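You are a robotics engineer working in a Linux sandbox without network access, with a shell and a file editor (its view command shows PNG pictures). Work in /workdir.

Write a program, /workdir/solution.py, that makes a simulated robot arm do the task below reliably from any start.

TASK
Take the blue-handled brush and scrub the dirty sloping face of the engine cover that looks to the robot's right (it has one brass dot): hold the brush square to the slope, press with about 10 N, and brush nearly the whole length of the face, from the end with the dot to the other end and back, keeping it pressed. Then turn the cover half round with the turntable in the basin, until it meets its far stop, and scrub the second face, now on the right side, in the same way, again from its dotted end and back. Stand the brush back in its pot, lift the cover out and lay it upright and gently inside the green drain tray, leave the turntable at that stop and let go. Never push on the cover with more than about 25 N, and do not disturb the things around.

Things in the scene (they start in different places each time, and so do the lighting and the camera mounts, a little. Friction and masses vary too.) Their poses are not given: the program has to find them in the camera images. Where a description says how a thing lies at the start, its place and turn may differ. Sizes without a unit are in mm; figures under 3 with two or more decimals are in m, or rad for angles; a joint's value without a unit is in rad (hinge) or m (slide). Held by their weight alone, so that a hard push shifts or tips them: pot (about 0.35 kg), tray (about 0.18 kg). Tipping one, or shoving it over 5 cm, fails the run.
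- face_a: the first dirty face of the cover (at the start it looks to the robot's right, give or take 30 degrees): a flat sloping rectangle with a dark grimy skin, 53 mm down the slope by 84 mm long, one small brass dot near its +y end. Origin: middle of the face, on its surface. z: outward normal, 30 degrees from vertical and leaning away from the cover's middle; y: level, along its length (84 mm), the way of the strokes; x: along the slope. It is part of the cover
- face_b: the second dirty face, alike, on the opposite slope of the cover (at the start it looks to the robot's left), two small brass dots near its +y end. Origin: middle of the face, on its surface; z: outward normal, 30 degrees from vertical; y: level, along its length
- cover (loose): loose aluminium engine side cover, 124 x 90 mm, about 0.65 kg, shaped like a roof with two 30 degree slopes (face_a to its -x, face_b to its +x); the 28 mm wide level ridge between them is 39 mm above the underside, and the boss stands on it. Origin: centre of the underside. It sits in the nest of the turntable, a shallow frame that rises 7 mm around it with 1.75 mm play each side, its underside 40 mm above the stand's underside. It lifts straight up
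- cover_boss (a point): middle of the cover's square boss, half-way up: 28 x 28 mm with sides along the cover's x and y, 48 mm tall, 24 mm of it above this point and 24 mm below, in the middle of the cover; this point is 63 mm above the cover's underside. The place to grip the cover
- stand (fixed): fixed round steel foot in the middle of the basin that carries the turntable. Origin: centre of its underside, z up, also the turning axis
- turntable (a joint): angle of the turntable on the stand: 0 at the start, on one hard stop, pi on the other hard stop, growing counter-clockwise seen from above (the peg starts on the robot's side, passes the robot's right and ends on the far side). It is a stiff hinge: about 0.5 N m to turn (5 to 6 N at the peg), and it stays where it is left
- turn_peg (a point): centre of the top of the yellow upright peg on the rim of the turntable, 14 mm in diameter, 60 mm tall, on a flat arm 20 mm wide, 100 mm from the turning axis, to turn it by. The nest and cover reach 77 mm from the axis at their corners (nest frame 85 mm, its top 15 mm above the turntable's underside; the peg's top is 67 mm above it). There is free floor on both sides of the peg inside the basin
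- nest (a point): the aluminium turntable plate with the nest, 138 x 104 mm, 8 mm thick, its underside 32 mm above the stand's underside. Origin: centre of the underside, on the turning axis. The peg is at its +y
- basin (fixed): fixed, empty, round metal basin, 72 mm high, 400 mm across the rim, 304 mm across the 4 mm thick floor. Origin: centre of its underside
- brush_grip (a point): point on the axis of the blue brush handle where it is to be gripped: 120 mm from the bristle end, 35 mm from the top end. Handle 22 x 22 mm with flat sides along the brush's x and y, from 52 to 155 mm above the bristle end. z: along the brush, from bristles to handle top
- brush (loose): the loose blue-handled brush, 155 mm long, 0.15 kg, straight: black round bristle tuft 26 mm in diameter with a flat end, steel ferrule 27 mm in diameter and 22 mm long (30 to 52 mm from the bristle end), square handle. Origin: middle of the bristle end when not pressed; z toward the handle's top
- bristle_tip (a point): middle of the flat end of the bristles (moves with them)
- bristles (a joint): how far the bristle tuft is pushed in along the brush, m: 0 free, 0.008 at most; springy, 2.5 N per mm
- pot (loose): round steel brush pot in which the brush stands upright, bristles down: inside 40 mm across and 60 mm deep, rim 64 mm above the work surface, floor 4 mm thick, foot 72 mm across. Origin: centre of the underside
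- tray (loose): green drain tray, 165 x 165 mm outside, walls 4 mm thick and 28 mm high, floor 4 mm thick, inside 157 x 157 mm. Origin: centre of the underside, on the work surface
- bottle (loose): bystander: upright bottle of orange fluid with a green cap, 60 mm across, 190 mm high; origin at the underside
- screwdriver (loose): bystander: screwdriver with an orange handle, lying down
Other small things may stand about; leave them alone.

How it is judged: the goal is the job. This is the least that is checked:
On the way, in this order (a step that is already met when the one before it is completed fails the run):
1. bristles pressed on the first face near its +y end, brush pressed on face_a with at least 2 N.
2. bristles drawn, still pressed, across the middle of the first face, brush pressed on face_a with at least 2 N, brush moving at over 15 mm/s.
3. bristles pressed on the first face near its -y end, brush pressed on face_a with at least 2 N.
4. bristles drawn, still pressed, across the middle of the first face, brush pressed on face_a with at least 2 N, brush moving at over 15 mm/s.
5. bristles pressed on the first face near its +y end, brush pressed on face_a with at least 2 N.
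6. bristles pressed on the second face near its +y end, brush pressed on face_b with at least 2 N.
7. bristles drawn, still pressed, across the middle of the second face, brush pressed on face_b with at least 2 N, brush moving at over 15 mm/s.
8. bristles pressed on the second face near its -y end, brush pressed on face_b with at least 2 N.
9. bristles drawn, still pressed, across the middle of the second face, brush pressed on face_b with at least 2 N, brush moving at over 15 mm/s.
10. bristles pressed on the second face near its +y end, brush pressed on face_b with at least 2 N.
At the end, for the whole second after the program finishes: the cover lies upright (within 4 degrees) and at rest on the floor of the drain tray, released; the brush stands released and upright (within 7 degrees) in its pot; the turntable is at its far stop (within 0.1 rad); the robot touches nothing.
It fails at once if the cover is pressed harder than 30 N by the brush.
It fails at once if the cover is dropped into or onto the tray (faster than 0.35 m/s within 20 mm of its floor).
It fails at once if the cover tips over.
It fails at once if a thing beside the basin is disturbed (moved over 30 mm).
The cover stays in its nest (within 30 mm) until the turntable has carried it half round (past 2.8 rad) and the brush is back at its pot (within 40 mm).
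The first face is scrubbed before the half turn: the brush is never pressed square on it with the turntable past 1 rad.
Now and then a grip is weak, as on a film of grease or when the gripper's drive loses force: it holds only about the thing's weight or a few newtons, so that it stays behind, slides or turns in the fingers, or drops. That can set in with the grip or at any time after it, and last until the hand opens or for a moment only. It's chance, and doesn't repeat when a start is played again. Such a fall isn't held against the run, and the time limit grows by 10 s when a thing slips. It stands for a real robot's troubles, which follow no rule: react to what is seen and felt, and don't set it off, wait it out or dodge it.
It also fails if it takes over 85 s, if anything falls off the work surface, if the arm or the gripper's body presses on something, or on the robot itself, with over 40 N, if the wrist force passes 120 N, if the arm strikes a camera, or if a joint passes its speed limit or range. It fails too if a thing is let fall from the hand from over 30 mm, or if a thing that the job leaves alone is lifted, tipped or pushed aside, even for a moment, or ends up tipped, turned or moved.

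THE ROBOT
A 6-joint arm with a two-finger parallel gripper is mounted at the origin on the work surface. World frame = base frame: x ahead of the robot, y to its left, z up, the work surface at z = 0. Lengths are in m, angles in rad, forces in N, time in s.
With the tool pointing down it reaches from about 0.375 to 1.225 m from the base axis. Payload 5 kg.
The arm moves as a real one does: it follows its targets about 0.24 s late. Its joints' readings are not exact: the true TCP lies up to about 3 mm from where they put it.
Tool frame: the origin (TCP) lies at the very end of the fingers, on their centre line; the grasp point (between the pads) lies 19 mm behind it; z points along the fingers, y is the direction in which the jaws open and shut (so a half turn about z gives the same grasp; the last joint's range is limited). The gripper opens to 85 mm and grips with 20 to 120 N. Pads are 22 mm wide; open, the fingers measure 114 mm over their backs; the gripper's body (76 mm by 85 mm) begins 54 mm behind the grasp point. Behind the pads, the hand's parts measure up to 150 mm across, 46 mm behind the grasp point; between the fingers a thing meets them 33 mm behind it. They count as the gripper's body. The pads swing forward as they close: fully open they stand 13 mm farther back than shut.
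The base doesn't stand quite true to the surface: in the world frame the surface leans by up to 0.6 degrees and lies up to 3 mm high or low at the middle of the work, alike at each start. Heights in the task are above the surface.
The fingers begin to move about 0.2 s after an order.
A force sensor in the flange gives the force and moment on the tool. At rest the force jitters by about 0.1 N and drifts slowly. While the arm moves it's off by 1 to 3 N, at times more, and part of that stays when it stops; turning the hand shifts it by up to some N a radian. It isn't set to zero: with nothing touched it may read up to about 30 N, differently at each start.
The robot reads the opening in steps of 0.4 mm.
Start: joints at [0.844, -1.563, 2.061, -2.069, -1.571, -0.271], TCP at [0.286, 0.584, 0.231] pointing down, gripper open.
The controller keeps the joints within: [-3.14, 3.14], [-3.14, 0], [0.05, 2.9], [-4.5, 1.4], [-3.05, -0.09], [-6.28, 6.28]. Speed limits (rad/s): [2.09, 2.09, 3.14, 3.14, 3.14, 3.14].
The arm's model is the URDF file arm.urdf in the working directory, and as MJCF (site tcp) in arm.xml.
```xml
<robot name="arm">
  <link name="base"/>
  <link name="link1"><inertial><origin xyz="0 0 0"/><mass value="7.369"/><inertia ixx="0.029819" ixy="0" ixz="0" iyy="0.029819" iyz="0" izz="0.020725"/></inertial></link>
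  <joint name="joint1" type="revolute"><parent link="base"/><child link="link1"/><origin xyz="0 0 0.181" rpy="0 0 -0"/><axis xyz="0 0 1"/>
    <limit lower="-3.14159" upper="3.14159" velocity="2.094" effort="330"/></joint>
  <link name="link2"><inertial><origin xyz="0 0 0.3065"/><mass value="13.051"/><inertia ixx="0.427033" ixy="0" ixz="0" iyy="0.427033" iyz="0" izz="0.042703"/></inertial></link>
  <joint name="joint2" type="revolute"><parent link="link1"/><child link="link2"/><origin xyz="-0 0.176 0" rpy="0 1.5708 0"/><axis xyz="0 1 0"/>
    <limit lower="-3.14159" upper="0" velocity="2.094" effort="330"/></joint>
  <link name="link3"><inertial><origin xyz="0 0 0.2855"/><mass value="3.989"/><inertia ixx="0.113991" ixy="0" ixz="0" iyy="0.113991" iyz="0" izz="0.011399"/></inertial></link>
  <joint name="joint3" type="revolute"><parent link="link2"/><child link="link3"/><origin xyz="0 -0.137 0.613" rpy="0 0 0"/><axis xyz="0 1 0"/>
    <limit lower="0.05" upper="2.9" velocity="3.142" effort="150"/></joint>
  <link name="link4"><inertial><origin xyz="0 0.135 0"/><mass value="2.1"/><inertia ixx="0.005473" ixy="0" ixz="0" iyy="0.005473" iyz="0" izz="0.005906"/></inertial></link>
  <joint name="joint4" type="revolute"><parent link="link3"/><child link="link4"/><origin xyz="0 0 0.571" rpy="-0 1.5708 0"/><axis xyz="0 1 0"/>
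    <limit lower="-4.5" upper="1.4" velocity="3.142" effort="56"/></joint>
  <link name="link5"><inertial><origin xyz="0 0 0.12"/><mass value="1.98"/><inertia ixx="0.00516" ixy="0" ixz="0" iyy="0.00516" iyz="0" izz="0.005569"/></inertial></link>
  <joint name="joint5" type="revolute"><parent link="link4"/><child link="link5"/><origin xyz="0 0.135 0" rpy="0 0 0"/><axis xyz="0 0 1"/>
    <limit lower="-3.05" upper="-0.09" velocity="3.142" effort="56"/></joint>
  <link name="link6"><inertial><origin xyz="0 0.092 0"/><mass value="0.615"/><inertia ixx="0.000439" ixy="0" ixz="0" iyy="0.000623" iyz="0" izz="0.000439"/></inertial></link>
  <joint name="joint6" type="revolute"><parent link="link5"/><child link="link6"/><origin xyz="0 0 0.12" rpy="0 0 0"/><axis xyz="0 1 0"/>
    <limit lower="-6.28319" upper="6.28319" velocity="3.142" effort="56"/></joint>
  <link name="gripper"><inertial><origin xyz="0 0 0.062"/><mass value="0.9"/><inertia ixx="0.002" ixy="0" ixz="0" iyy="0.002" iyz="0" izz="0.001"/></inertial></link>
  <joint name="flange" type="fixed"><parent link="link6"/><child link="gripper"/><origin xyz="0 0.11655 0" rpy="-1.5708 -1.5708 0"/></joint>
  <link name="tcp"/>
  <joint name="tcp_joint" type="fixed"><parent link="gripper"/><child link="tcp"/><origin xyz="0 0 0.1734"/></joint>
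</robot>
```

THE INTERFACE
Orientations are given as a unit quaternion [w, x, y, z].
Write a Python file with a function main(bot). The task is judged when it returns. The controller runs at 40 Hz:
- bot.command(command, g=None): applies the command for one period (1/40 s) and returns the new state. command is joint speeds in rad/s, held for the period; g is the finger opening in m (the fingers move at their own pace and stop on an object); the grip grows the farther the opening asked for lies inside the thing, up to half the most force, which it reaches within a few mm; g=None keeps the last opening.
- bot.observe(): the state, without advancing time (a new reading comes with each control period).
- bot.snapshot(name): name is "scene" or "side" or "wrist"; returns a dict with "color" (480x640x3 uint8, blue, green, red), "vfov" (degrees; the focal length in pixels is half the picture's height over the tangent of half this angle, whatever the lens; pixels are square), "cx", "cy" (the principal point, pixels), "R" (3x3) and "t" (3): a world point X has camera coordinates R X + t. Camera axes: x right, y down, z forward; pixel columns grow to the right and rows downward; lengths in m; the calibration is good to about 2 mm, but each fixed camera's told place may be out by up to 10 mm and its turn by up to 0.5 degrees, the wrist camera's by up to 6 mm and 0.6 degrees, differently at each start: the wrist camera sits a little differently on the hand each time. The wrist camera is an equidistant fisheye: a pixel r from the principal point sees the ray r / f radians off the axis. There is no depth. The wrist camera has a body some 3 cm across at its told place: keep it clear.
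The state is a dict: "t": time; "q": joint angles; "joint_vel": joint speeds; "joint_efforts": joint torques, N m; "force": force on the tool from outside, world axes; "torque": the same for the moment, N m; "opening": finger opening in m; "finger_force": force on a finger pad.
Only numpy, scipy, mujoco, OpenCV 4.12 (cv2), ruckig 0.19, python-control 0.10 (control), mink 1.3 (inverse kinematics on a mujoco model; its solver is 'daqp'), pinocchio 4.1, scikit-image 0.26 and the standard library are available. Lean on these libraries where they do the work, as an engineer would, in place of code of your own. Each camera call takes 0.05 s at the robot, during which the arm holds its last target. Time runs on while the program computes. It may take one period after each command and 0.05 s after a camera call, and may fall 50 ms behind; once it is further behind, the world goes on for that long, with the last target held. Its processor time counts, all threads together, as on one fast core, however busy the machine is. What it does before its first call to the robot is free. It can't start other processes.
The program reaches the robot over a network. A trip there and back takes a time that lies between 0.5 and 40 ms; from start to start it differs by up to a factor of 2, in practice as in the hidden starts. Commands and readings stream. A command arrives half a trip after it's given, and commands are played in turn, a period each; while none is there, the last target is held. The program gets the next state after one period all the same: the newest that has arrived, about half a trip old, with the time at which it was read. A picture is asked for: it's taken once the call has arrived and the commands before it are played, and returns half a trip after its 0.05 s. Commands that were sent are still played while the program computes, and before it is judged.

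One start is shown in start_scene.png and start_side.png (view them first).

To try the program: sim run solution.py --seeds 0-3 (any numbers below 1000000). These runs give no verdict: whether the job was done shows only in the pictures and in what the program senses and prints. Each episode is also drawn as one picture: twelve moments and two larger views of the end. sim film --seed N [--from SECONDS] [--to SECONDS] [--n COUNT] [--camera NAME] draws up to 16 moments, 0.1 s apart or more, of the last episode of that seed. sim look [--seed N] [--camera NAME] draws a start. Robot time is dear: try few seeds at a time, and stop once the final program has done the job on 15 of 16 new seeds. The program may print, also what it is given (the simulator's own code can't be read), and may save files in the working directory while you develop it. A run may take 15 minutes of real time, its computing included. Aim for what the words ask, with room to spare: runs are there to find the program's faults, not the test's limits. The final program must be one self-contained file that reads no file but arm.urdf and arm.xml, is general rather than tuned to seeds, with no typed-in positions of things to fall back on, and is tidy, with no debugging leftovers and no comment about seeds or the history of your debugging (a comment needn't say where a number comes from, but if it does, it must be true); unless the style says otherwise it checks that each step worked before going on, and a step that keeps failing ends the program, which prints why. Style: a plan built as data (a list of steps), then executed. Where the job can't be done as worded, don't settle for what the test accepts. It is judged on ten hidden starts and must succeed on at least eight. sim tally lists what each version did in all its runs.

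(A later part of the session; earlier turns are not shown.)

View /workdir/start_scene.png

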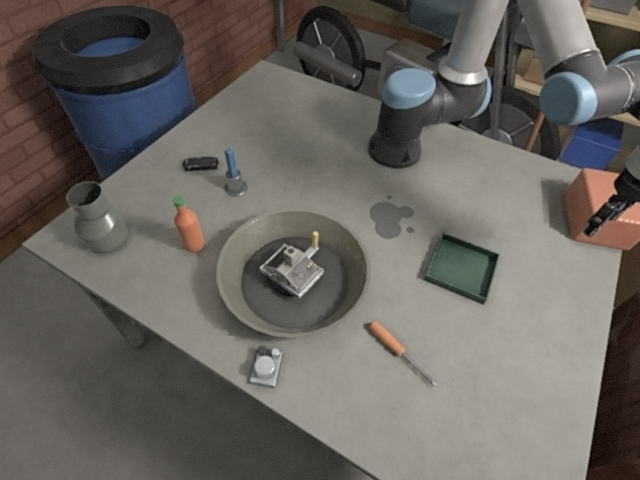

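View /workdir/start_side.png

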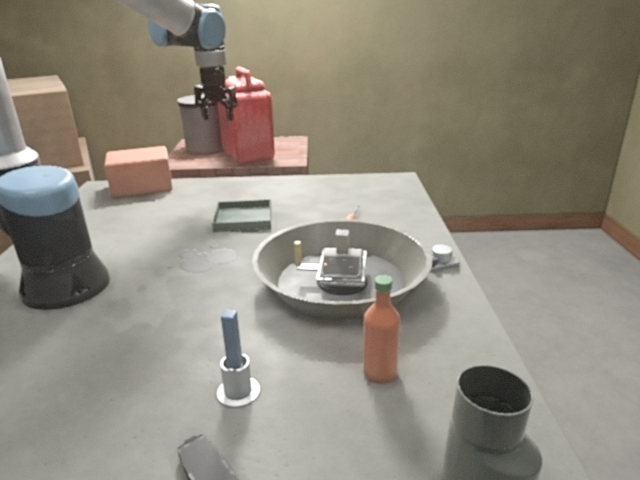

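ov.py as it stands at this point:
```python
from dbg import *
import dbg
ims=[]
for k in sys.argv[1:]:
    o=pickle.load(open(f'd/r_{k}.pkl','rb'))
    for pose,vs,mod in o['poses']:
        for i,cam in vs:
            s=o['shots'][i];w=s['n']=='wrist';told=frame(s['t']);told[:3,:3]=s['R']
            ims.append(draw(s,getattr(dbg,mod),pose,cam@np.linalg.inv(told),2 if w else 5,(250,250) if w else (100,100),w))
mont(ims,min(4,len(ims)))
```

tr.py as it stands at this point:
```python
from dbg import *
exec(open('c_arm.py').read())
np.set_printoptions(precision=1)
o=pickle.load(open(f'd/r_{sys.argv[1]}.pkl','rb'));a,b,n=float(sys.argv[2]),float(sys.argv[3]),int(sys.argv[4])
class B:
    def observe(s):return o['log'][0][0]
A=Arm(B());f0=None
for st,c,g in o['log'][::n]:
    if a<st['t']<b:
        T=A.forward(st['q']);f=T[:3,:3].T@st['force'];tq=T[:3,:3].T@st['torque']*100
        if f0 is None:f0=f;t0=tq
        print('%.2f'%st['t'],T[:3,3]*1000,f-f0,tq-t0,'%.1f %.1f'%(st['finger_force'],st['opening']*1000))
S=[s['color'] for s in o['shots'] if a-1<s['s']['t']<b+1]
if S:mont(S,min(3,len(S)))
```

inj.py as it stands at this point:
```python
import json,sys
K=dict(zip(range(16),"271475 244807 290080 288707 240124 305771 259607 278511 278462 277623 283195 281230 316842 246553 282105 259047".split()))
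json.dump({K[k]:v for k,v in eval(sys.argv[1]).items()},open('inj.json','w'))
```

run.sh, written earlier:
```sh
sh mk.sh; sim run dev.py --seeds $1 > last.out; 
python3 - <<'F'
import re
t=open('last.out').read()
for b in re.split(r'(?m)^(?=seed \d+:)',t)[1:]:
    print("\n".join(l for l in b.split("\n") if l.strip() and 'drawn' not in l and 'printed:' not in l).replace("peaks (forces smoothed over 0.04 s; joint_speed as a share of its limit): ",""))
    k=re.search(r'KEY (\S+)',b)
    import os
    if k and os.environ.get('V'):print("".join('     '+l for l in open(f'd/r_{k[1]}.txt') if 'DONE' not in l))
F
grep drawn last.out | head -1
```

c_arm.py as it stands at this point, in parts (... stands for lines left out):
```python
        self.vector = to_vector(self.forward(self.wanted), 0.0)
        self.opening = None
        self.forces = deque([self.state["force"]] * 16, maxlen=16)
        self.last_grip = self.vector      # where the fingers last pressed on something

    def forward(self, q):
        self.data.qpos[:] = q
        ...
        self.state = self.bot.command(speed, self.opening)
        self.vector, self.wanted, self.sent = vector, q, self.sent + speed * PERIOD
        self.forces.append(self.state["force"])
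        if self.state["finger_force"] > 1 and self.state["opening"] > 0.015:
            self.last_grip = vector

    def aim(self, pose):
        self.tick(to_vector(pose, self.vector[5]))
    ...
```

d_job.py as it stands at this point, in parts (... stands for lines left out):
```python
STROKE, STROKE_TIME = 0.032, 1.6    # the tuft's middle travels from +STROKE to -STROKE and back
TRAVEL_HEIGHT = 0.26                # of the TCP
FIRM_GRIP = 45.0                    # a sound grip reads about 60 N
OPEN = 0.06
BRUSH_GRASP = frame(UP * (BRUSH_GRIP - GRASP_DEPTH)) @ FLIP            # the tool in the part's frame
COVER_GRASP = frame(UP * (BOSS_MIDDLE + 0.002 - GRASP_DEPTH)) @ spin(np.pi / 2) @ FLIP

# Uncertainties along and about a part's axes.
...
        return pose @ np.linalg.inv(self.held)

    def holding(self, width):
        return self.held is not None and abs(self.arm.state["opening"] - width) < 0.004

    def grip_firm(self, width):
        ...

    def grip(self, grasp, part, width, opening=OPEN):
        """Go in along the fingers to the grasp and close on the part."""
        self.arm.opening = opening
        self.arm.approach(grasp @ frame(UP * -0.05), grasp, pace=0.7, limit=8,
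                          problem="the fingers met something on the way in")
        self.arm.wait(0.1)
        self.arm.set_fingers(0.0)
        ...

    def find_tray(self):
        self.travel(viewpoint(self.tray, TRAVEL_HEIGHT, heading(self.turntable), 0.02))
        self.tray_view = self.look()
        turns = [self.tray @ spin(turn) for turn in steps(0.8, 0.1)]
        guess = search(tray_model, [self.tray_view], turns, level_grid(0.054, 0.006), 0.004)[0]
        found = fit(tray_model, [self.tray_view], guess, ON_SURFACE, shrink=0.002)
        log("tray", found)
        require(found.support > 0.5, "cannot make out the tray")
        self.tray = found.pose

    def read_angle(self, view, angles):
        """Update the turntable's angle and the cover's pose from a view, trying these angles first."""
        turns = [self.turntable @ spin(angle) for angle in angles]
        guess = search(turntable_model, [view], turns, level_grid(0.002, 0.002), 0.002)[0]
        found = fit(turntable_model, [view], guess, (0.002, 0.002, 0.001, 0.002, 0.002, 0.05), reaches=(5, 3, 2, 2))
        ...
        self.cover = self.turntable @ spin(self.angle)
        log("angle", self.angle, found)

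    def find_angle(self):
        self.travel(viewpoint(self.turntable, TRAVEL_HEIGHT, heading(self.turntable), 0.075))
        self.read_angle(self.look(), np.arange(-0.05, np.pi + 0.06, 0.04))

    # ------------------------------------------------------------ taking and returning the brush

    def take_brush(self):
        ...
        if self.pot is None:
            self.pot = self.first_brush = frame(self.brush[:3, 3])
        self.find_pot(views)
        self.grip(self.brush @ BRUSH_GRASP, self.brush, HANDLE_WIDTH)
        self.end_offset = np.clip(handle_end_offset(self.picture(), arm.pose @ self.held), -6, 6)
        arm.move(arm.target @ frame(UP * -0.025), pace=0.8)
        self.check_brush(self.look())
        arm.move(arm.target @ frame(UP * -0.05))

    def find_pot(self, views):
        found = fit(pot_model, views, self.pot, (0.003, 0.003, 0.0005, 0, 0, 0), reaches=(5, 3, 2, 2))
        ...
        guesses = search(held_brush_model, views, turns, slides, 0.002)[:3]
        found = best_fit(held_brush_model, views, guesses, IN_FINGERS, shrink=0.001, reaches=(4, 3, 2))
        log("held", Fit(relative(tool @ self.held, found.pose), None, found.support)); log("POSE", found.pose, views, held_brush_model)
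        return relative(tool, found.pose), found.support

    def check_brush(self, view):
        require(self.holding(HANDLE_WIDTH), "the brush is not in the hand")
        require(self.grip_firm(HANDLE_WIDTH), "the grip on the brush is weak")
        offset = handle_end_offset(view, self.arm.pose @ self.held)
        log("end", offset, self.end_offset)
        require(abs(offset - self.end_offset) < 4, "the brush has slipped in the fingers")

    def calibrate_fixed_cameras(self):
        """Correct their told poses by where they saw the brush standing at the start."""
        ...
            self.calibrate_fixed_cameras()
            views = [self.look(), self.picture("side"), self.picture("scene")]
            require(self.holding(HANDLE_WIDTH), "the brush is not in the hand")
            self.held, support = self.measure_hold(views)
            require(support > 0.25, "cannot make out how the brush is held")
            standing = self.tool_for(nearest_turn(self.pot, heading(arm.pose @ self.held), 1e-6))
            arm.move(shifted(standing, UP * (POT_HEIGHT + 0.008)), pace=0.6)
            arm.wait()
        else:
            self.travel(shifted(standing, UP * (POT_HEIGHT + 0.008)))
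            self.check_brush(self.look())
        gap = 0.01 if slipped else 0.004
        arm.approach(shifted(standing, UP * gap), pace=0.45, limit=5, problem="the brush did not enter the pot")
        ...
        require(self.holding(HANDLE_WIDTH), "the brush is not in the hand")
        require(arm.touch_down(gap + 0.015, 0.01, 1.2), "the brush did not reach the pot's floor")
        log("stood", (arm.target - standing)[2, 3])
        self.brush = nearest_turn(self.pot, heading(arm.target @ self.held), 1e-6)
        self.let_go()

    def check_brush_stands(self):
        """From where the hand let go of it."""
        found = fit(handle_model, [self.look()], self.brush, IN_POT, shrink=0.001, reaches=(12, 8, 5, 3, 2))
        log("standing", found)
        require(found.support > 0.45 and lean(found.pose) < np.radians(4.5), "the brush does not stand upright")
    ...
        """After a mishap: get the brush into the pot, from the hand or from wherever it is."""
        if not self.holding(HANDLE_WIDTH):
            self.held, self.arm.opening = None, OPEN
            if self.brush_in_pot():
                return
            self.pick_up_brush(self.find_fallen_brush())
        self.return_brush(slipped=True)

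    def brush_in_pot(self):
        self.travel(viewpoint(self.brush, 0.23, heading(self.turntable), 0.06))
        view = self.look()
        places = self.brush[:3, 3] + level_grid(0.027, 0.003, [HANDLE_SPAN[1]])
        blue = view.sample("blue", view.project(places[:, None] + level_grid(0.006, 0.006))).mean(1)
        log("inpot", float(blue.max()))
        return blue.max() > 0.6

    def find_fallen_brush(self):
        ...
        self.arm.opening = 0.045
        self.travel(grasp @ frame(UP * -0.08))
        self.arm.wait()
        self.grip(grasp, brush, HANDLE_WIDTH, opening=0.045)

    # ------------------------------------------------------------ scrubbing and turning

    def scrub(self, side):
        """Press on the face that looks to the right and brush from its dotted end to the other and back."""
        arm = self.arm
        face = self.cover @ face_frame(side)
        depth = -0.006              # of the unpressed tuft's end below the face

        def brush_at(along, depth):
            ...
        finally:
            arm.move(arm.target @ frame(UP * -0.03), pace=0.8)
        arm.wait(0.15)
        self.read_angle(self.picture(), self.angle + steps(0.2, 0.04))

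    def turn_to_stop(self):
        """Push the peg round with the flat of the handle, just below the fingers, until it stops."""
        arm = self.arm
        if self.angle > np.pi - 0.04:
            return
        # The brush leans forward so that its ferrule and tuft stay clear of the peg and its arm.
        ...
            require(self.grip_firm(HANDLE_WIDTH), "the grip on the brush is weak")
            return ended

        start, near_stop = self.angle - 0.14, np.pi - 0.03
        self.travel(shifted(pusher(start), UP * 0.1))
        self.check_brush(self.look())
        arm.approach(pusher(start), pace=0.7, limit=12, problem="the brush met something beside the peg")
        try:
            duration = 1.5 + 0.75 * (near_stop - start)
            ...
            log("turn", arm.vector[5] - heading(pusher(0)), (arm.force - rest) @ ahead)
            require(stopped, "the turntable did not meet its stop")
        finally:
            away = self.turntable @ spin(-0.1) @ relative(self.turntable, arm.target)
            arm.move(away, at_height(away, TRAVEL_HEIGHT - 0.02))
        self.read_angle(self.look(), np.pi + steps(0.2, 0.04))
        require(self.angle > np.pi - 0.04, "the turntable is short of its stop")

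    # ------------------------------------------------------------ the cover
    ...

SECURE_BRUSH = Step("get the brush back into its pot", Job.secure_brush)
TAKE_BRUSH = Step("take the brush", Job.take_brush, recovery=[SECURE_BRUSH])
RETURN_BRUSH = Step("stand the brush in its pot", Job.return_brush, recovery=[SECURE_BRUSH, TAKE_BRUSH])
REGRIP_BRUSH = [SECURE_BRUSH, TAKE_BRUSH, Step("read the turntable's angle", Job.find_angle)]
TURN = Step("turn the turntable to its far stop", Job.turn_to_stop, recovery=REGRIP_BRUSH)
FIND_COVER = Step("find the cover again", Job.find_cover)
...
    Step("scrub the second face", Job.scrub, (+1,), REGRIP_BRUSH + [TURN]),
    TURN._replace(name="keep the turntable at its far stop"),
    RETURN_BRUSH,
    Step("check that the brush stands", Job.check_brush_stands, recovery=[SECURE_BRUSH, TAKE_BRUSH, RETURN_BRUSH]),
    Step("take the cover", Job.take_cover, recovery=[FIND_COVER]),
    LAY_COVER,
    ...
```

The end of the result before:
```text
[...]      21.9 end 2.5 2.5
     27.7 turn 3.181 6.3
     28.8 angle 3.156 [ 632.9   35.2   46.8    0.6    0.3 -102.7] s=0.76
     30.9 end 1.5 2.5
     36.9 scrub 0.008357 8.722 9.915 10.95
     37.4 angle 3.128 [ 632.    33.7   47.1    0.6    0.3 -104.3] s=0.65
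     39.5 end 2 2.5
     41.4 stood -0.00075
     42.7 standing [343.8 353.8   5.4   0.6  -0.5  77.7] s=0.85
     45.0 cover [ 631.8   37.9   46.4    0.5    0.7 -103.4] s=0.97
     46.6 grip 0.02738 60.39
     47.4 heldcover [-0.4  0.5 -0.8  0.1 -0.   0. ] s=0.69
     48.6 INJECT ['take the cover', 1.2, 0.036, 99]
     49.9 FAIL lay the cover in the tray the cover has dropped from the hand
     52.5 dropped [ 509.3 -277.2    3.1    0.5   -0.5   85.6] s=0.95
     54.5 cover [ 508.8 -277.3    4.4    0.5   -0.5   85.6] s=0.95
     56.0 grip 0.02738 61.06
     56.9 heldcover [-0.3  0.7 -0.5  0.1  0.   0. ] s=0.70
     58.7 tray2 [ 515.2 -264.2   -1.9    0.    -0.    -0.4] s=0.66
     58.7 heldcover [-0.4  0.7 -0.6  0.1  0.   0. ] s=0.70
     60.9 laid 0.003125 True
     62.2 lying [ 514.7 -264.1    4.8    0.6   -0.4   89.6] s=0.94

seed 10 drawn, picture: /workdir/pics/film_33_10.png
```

```bash
cd /workdir; python3 ov.py 281230_0 316842_0; python3 tr.py 281230_0 16 19 4 >/tmp/o; cat /tmp/o; python3 ov.py 281230_0 316842_0
```

View /workdir/m.png

```text
16.10 [ 549.  -183.1  149.9] [0. 0. 0.] [0. 0. 0.] 63.6 21.4
16.20 [ 554.5 -185.6  149.9] [-0.3  0.  -1.3] [-0.1  0.1 -1.7] 63.6 21.4
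16.30 [ 560.1 -188.3  149.8] [-0.8  0.5 -1.7] [ 1.1 -0.5 -0.9] 63.6 21.4
16.40 [ 565.6 -190.8  149.7] [-0.   1.   0.4] [-22.1   8.9  -2.2] 3.8 22.1
16.50 [ 567.9 -192.8  150.8] [-0.8  1.   4. ] [-35.9   5.5  -1.5] 2.9 22.1
16.60 [ 566.5 -196.8  158.4] [0.2 1.8 7.7] [-69.3  28.9  -0.7] 0.0 22.1
16.70 [ 564.4 -202.7  169. ] [0.6 1.4 5.2] [-70.9  29.7  -1.4] 0.0 22.1
16.80 [ 563.4 -205.2  173.7] [-0.4  2.1  7. ] [-71.4  27.8  -0.1] 0.0 22.1
16.90 [ 562.8 -205.6  177.1] [0.2 2.1 8.2] [-70.6  21.   -1.7] 0.0 22.1
17.00 [ 562.6 -205.6  187.5] [-0.7  2.3  8.9] [-69.5  18.9  -0.7] 0.0 22.1
17.10 [ 562.7 -205.8  206.9] [-1.4  1.9  7.7] [-70.7  22.   -0.8] 0.0 22.1
17.20 [ 562.8 -206.2  232.2] [-0.8  1.9  6.9] [-72.6  30.6  -0.4] 0.0 22.1
17.30 [ 561.1 -208.5  257.5] [1.  2.3 6.6] [-75.5  44.3  -1. ] 0.0 22.1
17.40 [ 554.2 -216.   276.4] [2.1 2.  5.8] [-76.6  55.    0.1] 0.0 22.1
17.50 [ 540.6 -230.9  285.9] [2.4 3.1 5.5] [-77.5  60.5  -0.9] 0.0 22.1
17.60 [ 520.7 -252.4  288.5] [3.5 2.7 7.2] [-73.9  64.3   1.1] 0.0 22.1
17.70 [ 496.6 -278.6  289.1] [1.8 3.4 6.2] [-71.5  73.9   1.1] 0.0 22.1
17.80 [ 471.4 -306.2  289.4] [3.9 3.6 4.2] [-69.6  83.9   1.8] 0.0 22.1
17.90 [ 448.3 -331.2  289.5] [3.  1.6 3.6] [-65.8  95.1   1.6] 0.0 22.1
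18.00 [ 430.4 -350.7  288.2] [2.6 1.7 6. ] [-62.7 107.4   1.7] 0.0 22.1
18.10 [ 419.2 -363.   280.3] [3.1 0.9 5.1] [-64.2 114.    1.3] 0.0 22.1
18.20 [ 414.3 -368.3  263.4] [4.2 1.3 6.7] [-67.3 123.7   2. ] 0.0 22.1
18.30 [ 412.7 -369.9  242. ] [3.7 1.6 7.5] [-69.6 130.3   1.8] 0.0 22.1
18.40 [ 412.  -370.1  223.2] [4.5 2.3 7.8] [-70.7 131.    1.2] 0.0 22.1
18.55 [ 411.7 -370.1  210.7] [4.8 2.2 7.1] [-69.9 131.8   1.3] 0.0 22.1
18.65 [ 411.7 -370.2  209. ] [5.1 2.1 6.6] [-70.5 132.5   1.3] 0.0 22.1
18.75 [ 411.8 -370.3  208.6] [5.  2.  6.3] [-70.9 131.6   1.8] 0.0 22.1
```

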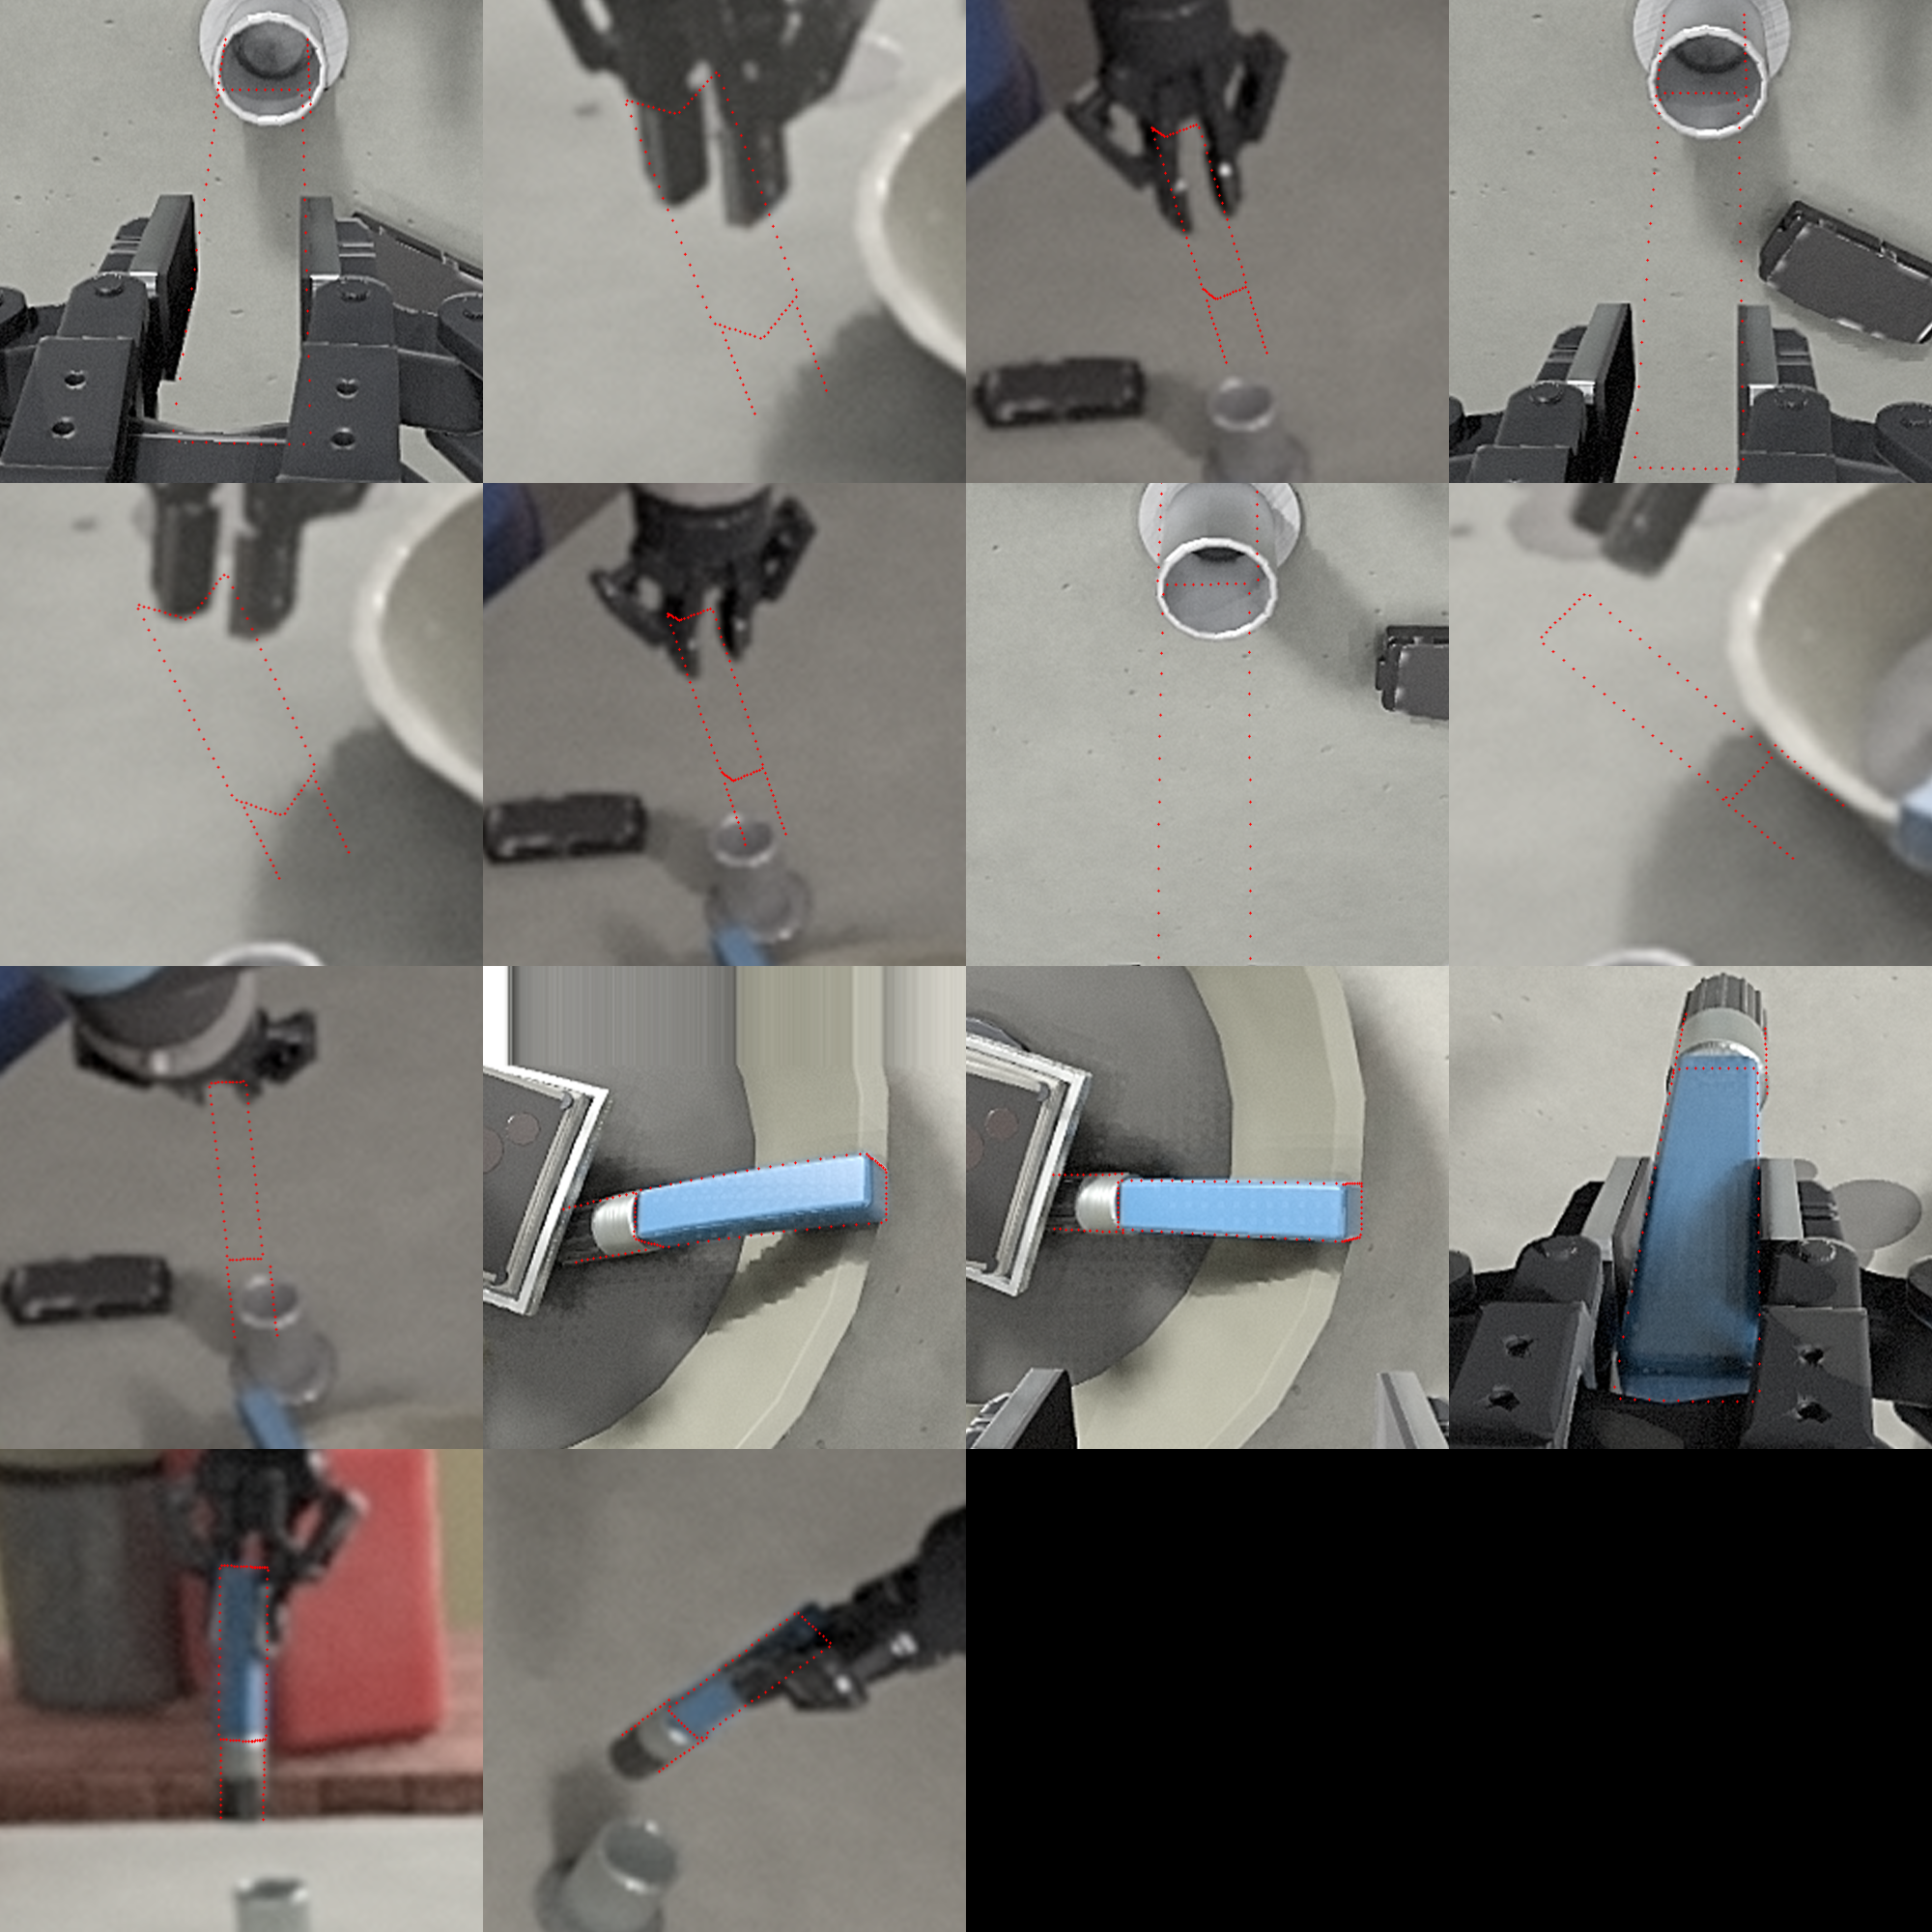

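```bash
cd /workdir; python3 - <<'E'
s=open('c_arm.py').read()
s=s.replace('''        self.last_grip = self.vector      # where the fingers last pressed on something
''','''        self.last_grip, self.last_grip_time = self.vector, -np.inf    # when the fingers last pressed on something
''').replace("            self.last_grip = vector\n","            self.last_grip, self.last_grip_time = vector, self.state[\"t\"]\n").replace('self.state["finger_force"] > 1 and','self.state["finger_force"] > 0.2 and')
open('c_arm.py','w').write(s)
s=open('d_job.py').read()
def R(a,b,n=1):
    global s
    assert s.count(a)>=1,a
    s=s.replace(a,b)
R('''        return self.held is not None and abs(self.arm.state["opening"] - width) < 0.004''','''        state = self.arm.state
        return (self.held is not None and abs(state["opening"] - width) < 0.004
                and state["t"] - self.arm.last_grip_time < 0.3)''')
R('''    def read_angle(self, view, angles):
        """Update the turntable's angle and the cover's pose from a view, trying these angles first."""
        turns = [self.turntable @ spin(angle) for angle in angles]''','''    def read_angle(self, view):
        """Update the turntable's angle, and the cover's pose with it."""
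        turns = [self.turntable @ spin(self.angle + turn) for turn in steps(0.4, 0.04)]''')
a=s.index('    def find_angle');b=s.index('    # ------------------------------------------------------------ taking and')
s=s[:a]+s[b:]
R('''        self.end_offset = np.clip(handle_end_offset(self.picture(), arm.pose @ self.held), -6, 6)
        arm.move(arm.target @ frame(UP * -0.025), pace=0.8)
        self.check_brush(self.look())
''','''        arm.move(arm.target @ frame(UP * -0.025), pace=0.8)
        self.end_offset = 0.0
        self.end_offset = self.check_brush(self.look(), tolerance=7)
''')
R('''    def check_brush(self, view):
''','''    def check_brush(self, view, tolerance=4.5):
        """Fail unless the brush is held firmly and its handle ends within `tolerance` pixels of where it should."""
''')
R('''        require(abs(offset - self.end_offset) < 4, "the brush has slipped in the fingers")
''','''        require(abs(offset - self.end_offset) < tolerance, "the brush has slipped in the fingers")
        return offset
''')
R('''        return relative(tool, found.pose), found.support
''','''        require(found.support > 0.3, "cannot make out how the brush is held")
        self.held = relative(tool, found.pose)
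''')
R('''            self.held, support = self.measure_hold(views)
            require(support > 0.25, "cannot make out how the brush is held")
            standing = self.tool_for(nearest_turn(self.pot, heading(arm.pose @ self.held), 1e-6))''','''            self.measure_hold(views)
            standing = self.tool_for(self.pot @ spin(heading(arm.pose @ self.held)))''')
R("nearest_turn(self.pot, heading(arm.target @ self.held), 1e-6)","self.pot @ spin(heading(arm.target @ self.held))")
R('''            if self.brush_in_pot():
                return''','''            lost_at_pot = np.linalg.norm(self.arm.last_grip[:2] - self.brush[:2, 3]) < 0.06
            if (self.pot is None or lost_at_pot or self.brush_released) and self.brush_in_pot():
                return''')
s=s.replace("            lost_at_pot = np.linalg.norm(self.arm.last_grip[:2] - self.brush[:2, 3]) < 0.06\n            if (self.pot is None or lost_at_pot or self.brush_released) and self.brush_in_pot():\n                return","""            near_pot = np.linalg.norm(self.arm.last_grip[:2] - self.brush[:2, 3]) < 0.08
            if self.pot is None or near_pot and self.brush_in_pot():
                return""")
R('''        self.grip(self.brush @ BRUSH_GRASP, self.brush, HANDLE_WIDTH)
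''','''        self.grip(self.brush @ BRUSH_GRASP, self.brush, HANDLE_WIDTH)
''')
R('''        self.arm.opening = opening
        self.arm.approach(''','''        self.arm.opening = opening
        self.arm.last_grip = to_vector(grasp, self.arm.vector[5])
        self.arm.approach(''')
R('''        self.grip(grasp, brush, HANDLE_WIDTH, opening=0.045)
''','''        self.grip(grasp, brush, HANDLE_WIDTH, opening=0.045)
        tip = relative(self.turntable, brush)[:3, 3]
        if np.hypot(*tip[:2]) < 0.1 and tip[2] < 0:         # the tuft may be under the nest
            self.arm.move(shifted(grasp, 0.04 * brush[:3, 2] + 0.006 * UP), pace=0.5, until=self.arm.pushed(10))
''')
R('''        face = self.cover @ face_frame(side)
        depth''','''        face = self.cover @ face_frame(side)
        depth''')
R('''        self.check_brush(self.look())
        arm.move(brush_at(STROKE, depth))''','''        view = self.look()
        self.check_brush(view)
        self.read_angle(view)
        require(side < 0 or self.angle > FAR_STOP, "the turntable is off its far stop")
        face = self.cover @ face_frame(side)
        arm.move(brush_at(STROKE, depth))''')
R("self.read_angle(self.picture(), self.angle + steps(0.2, 0.04))","self.read_angle(self.picture())")
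R("if self.angle > np.pi - 0.04:","if self.angle > FAR_STOP:")
R("OPEN = 0.06\n","OPEN = 0.06\nFAR_STOP = np.pi - 0.04             # the least angle that counts as at the stop\n")
R('''        start, near_stop = self.angle - 0.14, np.pi - 0.03
        self.travel(shifted(pusher(start), UP * 0.1))
        self.check_brush(self.look())
        arm.approach(pusher(start), pace=0.7,''','''        self.travel(shifted(pusher(self.angle - 0.14), UP * 0.1))
        view = self.look()
        self.check_brush(view)
        self.read_angle(view)
        start, near_stop = self.angle - 0.14, np.pi - 0.03
        arm.approach(shifted(pusher(start), UP * 0.08), pusher(start), pace=0.7,''')
R('''            away = self.turntable @ spin(-0.1) @ relative(self.turntable, arm.target)
            arm.move(away, at_height(away, TRAVEL_HEIGHT - 0.02))
        self.read_angle(self.look(), np.pi + steps(0.2, 0.04))
        require(self.angle > np.pi - 0.04, "the turntable is short of its stop")''','''            reached = np.pi / 2 + wrap(heading(arm.target) - heading(pusher(np.pi / 2)))
            self.angle = np.clip(reached, self.angle, np.pi)
            self.cover = self.turntable @ spin(self.angle)
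            arm.move(pusher(reached - 0.1), shifted(pusher(reached - 0.1), UP * 0.1))
        self.read_angle(self.look())
        require(self.angle > FAR_STOP, "the turntable is short of its stop")''')
R('''REGRIP_BRUSH = [SECURE_BRUSH, TAKE_BRUSH, Step("read the turntable's angle", Job.find_angle)]''','REGRIP_BRUSH = [SECURE_BRUSH, TAKE_BRUSH]')
R("Job.return_brush, recovery=[SECURE_BRUSH, TAKE_BRUSH])\nREGRIP_BRUSH = [SECURE_BRUSH, TAKE_BRUSH]","Job.put_brush_away, recovery=[SECURE_BRUSH])\nREGRIP_BRUSH = [SECURE_BRUSH, TAKE_BRUSH]")
R("recovery=[SECURE_BRUSH, TAKE_BRUSH, RETURN_BRUSH]","recovery=REGRIP_BRUSH + [RETURN_BRUSH]")
R('''    def check_brush_stands(self):
        """From where the hand let go of it."""
        found = fit(handle_model, [self.look()], self.brush, IN_POT, shrink=0.001, reaches=(12, 8, 5, 3, 2))''','''    def put_brush_away(self):
        if self.held is not None:           # otherwise a recovery has already put it in the pot
            self.return_brush()

    def check_brush_stands(self):
        hover = self.brush @ BRUSH_GRASP @ frame(UP * -0.075)
        if np.linalg.norm((self.arm.target - hover)[:3, 3]) > 0.02:
            self.travel(hover)
        found = fit(handle_model, [self.look()], self.brush, IN_POT, shrink=0.001, reaches=(12, 8, 5, 3, 2))''')
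open('d_job.py','w').write(s)
E
python3 inj.py '{11:("take the brush",4.5,.0219,99), 14:("scrub the first face",4.2,.03,99), 15:("take the cover",1.0,.036,99), 0:("take the brush",1.9,.0221,.2)}'; V=1 sh run.sh 11,14,15,0 | grep -v -e brush1 -e bottle
```

```text
seed 11: ran (70.08 s, 0.23 s of it while the program computed)
  {'wrist_N': 17.29, 'joint_speed': 0.75}
    16.5 s: could not scrub the first face: the grip on the brush is weak
    68.4 s: the job is done
    KEY 281230_1
     4.1 turntable [ 595.2 -110.    41.7    0.2   -0.5   64.6] s=0.91 m=[ 1.9  4.3  1.3 -0.2  0.2  0. ]
     6.0 tray [488.3 306.3   0.6  -0.   -0.    1.9] s=0.96
     8.9 brush2 [ 409.5 -370.    -1.3    0.1   -0.1   79. ] s=0.77
     8.9 pot [ 411.8 -370.3   -1.4    0.     0.     0. ] s=0.71
     10.4 grip 0.02138 62.32
     11.0 end 1.5 0
     13.1 end 0.5 1.5
     13.1 angle -0.004078 [ 594.2 -111.    41.6    0.2   -0.5   64.3] s=0.85
     16.0 INJECT ['take the brush', 4.5, 0.0219, 99]
     16.5 FAIL scrub the first face the grip on the brush is weak
     18.3 fixed side [-0.49 -5.01  0.16]
     18.3 fixed scene [-0.98 -5.2   0.12]
     18.6 held [ 0.2  0.2  2.3  0.   0.1 -0.1] s=0.66
     21.9 stood 0.002
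     24.7 brush2 [ 414.6 -370.8   -2.9   -0.5   -1.1   64.9] s=0.72
     24.7 pot [ 411.8 -370.3   -1.6    0.     0.     0. ] s=0.74
     26.2 grip 0.02138 62.25
     26.9 end 3 0
     28.9 end 1.5 3
     28.9 angle 0.003589 [ 595.6 -110.3   42.3    0.2   -0.4   64.8] s=0.67
     34.6 scrub 0.008284 9.151 9.837 10.57
     35.1 angle 0.004829 [ 595.5 -110.4   42.2    0.2   -0.4   64.8] s=0.70
     37.3 end 2 3
     37.3 angle 0.0125 [ 596.6 -109.    42.     0.2   -0.4   65.3] s=0.74
     43.2 turn 3.177 6.405
     44.1 angle 3.148 [ 593.4 -111.2   41.7    0.5    0.2 -115.1] s=0.70
     46.3 end 1.5 3
     46.3 angle 3.141 [ 592.7 -112.5   41.6    0.5    0.2 -115.5] s=0.69
     52.0 scrub 0.008171 7.258 9.607 11.01
     52.5 angle 3.134 [ 593.7 -110.    42.5    0.5    0.2 -115.9] s=0.73
     54.1 end 2.5 3
     56.1 stood -0.00175
     57.5 standing [ 413.4 -369.8   -1.8   -0.    -1.1   66.7] s=0.79
     59.7 cover [ 593.6 -107.5   41.1    0.6    0.8 -115.3] s=0.95
     61.3 grip 0.02738 59.45
     62.1 heldcover [-0.6  0.3 -0.9 -0.1 -0.2 -0.1] s=0.67
     64.8 tray2 [488.3 306.3  -1.5   0.   -0.1   1.9] s=0.79
     64.8 heldcover [-0.6  0.2 -0.8 -0.3 -0.3 -0.1] s=0.66
     67.0 laid 0.00275 True
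     68.4 lying [487.5 306.5   4.6   0.8  -0.7  91.8] s=0.91

seed 14: ran (38.18 s, 1.45 s of it while the program computed)
  {'wrist_N': 9.38, 'joint_speed': 0.75}
    24.6 s: could not turn the turntable to its far stop: the grip on the brush is weak
    28.0 s: could not get the brush back into its pot: the brush lies where the hand cannot take it
    32.0 s: could not get the brush back into its pot: the brush lies where the hand cannot take it
    36.1 s: could not get the brush back into its pot: the brush lies where the hand cannot take it
    Stopped: could not get the brush back into its pot in 3 tries: the brush lies where the hand cannot take it
    KEY 282105_0
     3.7 turntable [626.2 110.1  45.3   0.4  -0.5 107.4] s=0.93 m=[ 1.1  2.7  0.7  0.  -0.1 -0. ]
     5.7 tray [361.7 393.2   0.7   0.1  -0.   -6.8] s=0.95
     8.6 brush2 [ 371.6 -254.1    2.    -0.2   -0.2  103.4] s=0.78
     8.6 pot [ 368.3 -253.9    2.1    0.     0.     0. ] s=0.41
     10.1 grip 0.02138 62.31
     10.7 end 1.5 0
     13.0 end 1 1.5
     13.0 angle -0.0004962 [626.5 107.8  44.7   0.4  -0.5 107.4] s=0.88
     18.9 scrub 0.006825 8.837 9.791 10.52
     19.4 angle 0.01082 [626.6 109.   45.5   0.4  -0.4 108. ] s=0.74
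     21.5 end 1.5 1.5
     21.5 angle 0.00792 [626.5 111.2  45.7   0.4  -0.5 107.8] s=0.71
     23.6 INJECT ['scrub the first face', 4.2, 0.03, 99]
     24.6 FAIL turn the turntable to its far stop the grip on the brush is weak
     28.0 fallen [489.5 144.8  16.3  31.2  66.4 -38.8] s=0.88 [ 0.64 -0.7   0.31]
     28.0 FAIL get the brush back into its pot the brush lies where the hand cannot take it
     32.0 fallen [489.5 144.9  16.4  31.1  66.5 -38.9] s=0.86 [ 0.64 -0.7   0.31]
     32.0 FAIL get the brush back into its pot the brush lies where the hand cannot take it
     36.1 fallen [489.5 144.8  16.4  31.4  66.1 -38.3] s=0.82 [ 0.64 -0.7   0.32]
     36.1 FAIL get the brush back into its pot the brush lies where the hand cannot take it

seed 15: ran (62.11 s, 3.65 s of it while the program computed)
  {'wrist_N': 17.47, 'joint_speed': 0.75}
    50.1 s: could not lay the cover in the tray: the cover has dropped from the hand
    53.1 s: could not find the cover again: cannot find the cover
    56.3 s: could not find the cover again: cannot find the cover
    59.8 s: could not find the cover again: cannot find the cover
    Stopped: could not find the cover again in 3 tries: cannot find the cover
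    KEY 259047_0
     4.0 turntable [546.8 -90.8  46.8   0.3  -0.1  65.3] s=0.94 m=[-4.8 -0.2 -0.1 -0.2 -0.3 -0.1]
     6.0 tray [406.8 446.8   0.2   0.    0.   15.3] s=1.00
     9.6 brush2 [ 540.  -414.7    0.8    0.3   -0.    21.9] s=0.84
     9.6 pot [ 537.2 -414.8    0.8    0.     0.     0. ] s=0.72
     11.1 grip 0.02138 62.49
     11.7 end 3.5 0
     13.8 end 2 3.5
     13.8 angle -0.002244 [545.1 -94.3  46.3   0.3  -0.1  65.2] s=0.86
     19.6 scrub 0.007715 9.29 9.842 10.71
     20.1 angle 0.007943 [545.9 -93.5  47.1   0.3  -0.1  65.8] s=0.68
     22.3 end 3.5 3.5
     22.3 angle 0.01239 [547.5 -90.5  46.9   0.3  -0.1  66. ] s=0.77
     28.2 turn 3.182 7.323
     29.2 angle 3.156 [ 546.   -91.1   46.7    0.1    0.3 -113.9] s=0.72
     31.4 end 2 3.5
     31.4 angle 3.142 [ 543.9  -95.6   46.2    0.1    0.3 -114.7] s=0.67
     37.2 scrub 0.007765 8.9 9.935 11.11
     37.7 angle 3.127 [ 544.6  -92.9   47.6    0.1    0.3 -115.5] s=0.62
     39.3 end 3 3.5
     41.1 stood -0.00025
     42.4 standing [ 539.  -416.3    0.8   -0.4   -0.5   65.2] s=0.81
     44.6 cover [ 545.5  -88.    46.7    0.7    0.3 -114.5] s=0.92
     46.2 grip 0.02738 60.49
     47.0 heldcover [-0.   1.1 -0.5  0.1  0.   0.1] s=0.67
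     48.0 INJECT ['take the cover', 1.0, 0.036, 99]
     50.1 FAIL lay the cover in the tray the cover has dropped from the hand
     53.1 dropped [617.2   7.4  18.8  19.4 -32.4  62.8] s=0.21
     53.1 FAIL find the cover again cannot find the cover
     56.3 dropped [667.9 231.8  46.3  11.1  22.5  14.8] s=0.23
     56.3 FAIL find the cover again cannot find the cover
     59.8 dropped [668.1 231.9  46.1  10.9  22.8  15. ] s=0.23
     59.8 FAIL find the cover again cannot find the cover

seed 0: ran (55.82 s, 0.13 s of it while the program computed)
  {'wrist_N': 17.94, 'joint_speed': 0.75}
    54.1 s: the job is done
    KEY 271475_0
4 run
     3.7 turntable [559.8  60.   46.5   0.6  -0.3  64.2] s=0.93 m=[ 1.7  3.2  0.8 -0.1 -0.3 -0.1]
     5.9 tray [ 436.4 -285.7   -0.5    0.    -0.    -2.4] s=0.99
     9.0 brush2 [409.1 371.7   5.3   0.3   0.  101.6] s=0.80
     9.0 pot [411.5 371.7   5.4   0.    0.    0. ] s=0.42
     10.5 grip 0.02138 62.45
     11.1 end 1 0
     13.5 INJECT ['take the brush', 1.9, 0.0221, 0.2]
     13.6 end 0.5 1
     13.6 angle -0.002924 [558.7  57.4  46.2   0.6  -0.3  64. ] s=0.86
     19.2 scrub 0.007512 8.061 9.646 10.42
     19.8 angle 0.007096 [559.5  58.   47.1   0.6  -0.3  64.6] s=0.76
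     21.9 end 1 1
     21.9 angle 0.01008 [561.   61.   46.7   0.6  -0.3  64.7] s=0.79
     27.8 turn 3.174 6.293
     28.8 angle 3.149 [ 558.5   59.1   46.3    0.4    0.6 -115.4] s=0.74
     30.9 end 0.5 1
     30.9 angle 3.15 [ 557.3   55.6   46.     0.4    0.6 -115.4] s=0.70
     36.6 scrub 0.007283 6.904 9.512 11.04
     37.1 angle 3.132 [ 558.2   58.2   47.1    0.4    0.6 -116.4] s=0.69
     39.0 end 1.5 1
     40.9 stood -0.00025
     42.3 standing [413.3 372.1   5.2   0.6  -0.8  66.2] s=0.76
     44.6 cover [ 559.    62.3   45.9    0.2    0.4 -115.9] s=0.96
     46.2 grip 0.02738 58.78
     47.0 heldcover [ 0.7  0.8 -0.5  0.1 -0.   0. ] s=0.72
     49.6 tray2 [ 436.5 -285.3    2.     0.1   -0.1   -2.4] s=0.84
     49.6 heldcover [ 0.8  1.  -0.4  0.1  0.   0.1] s=0.70
     52.8 laid -0.001875 True
     54.1 lying [ 435.9 -284.7    4.4    0.2   -0.2   87.7] s=0.95

seed 0 drawn, picture: /workdir/pics/film_37_0.png
```

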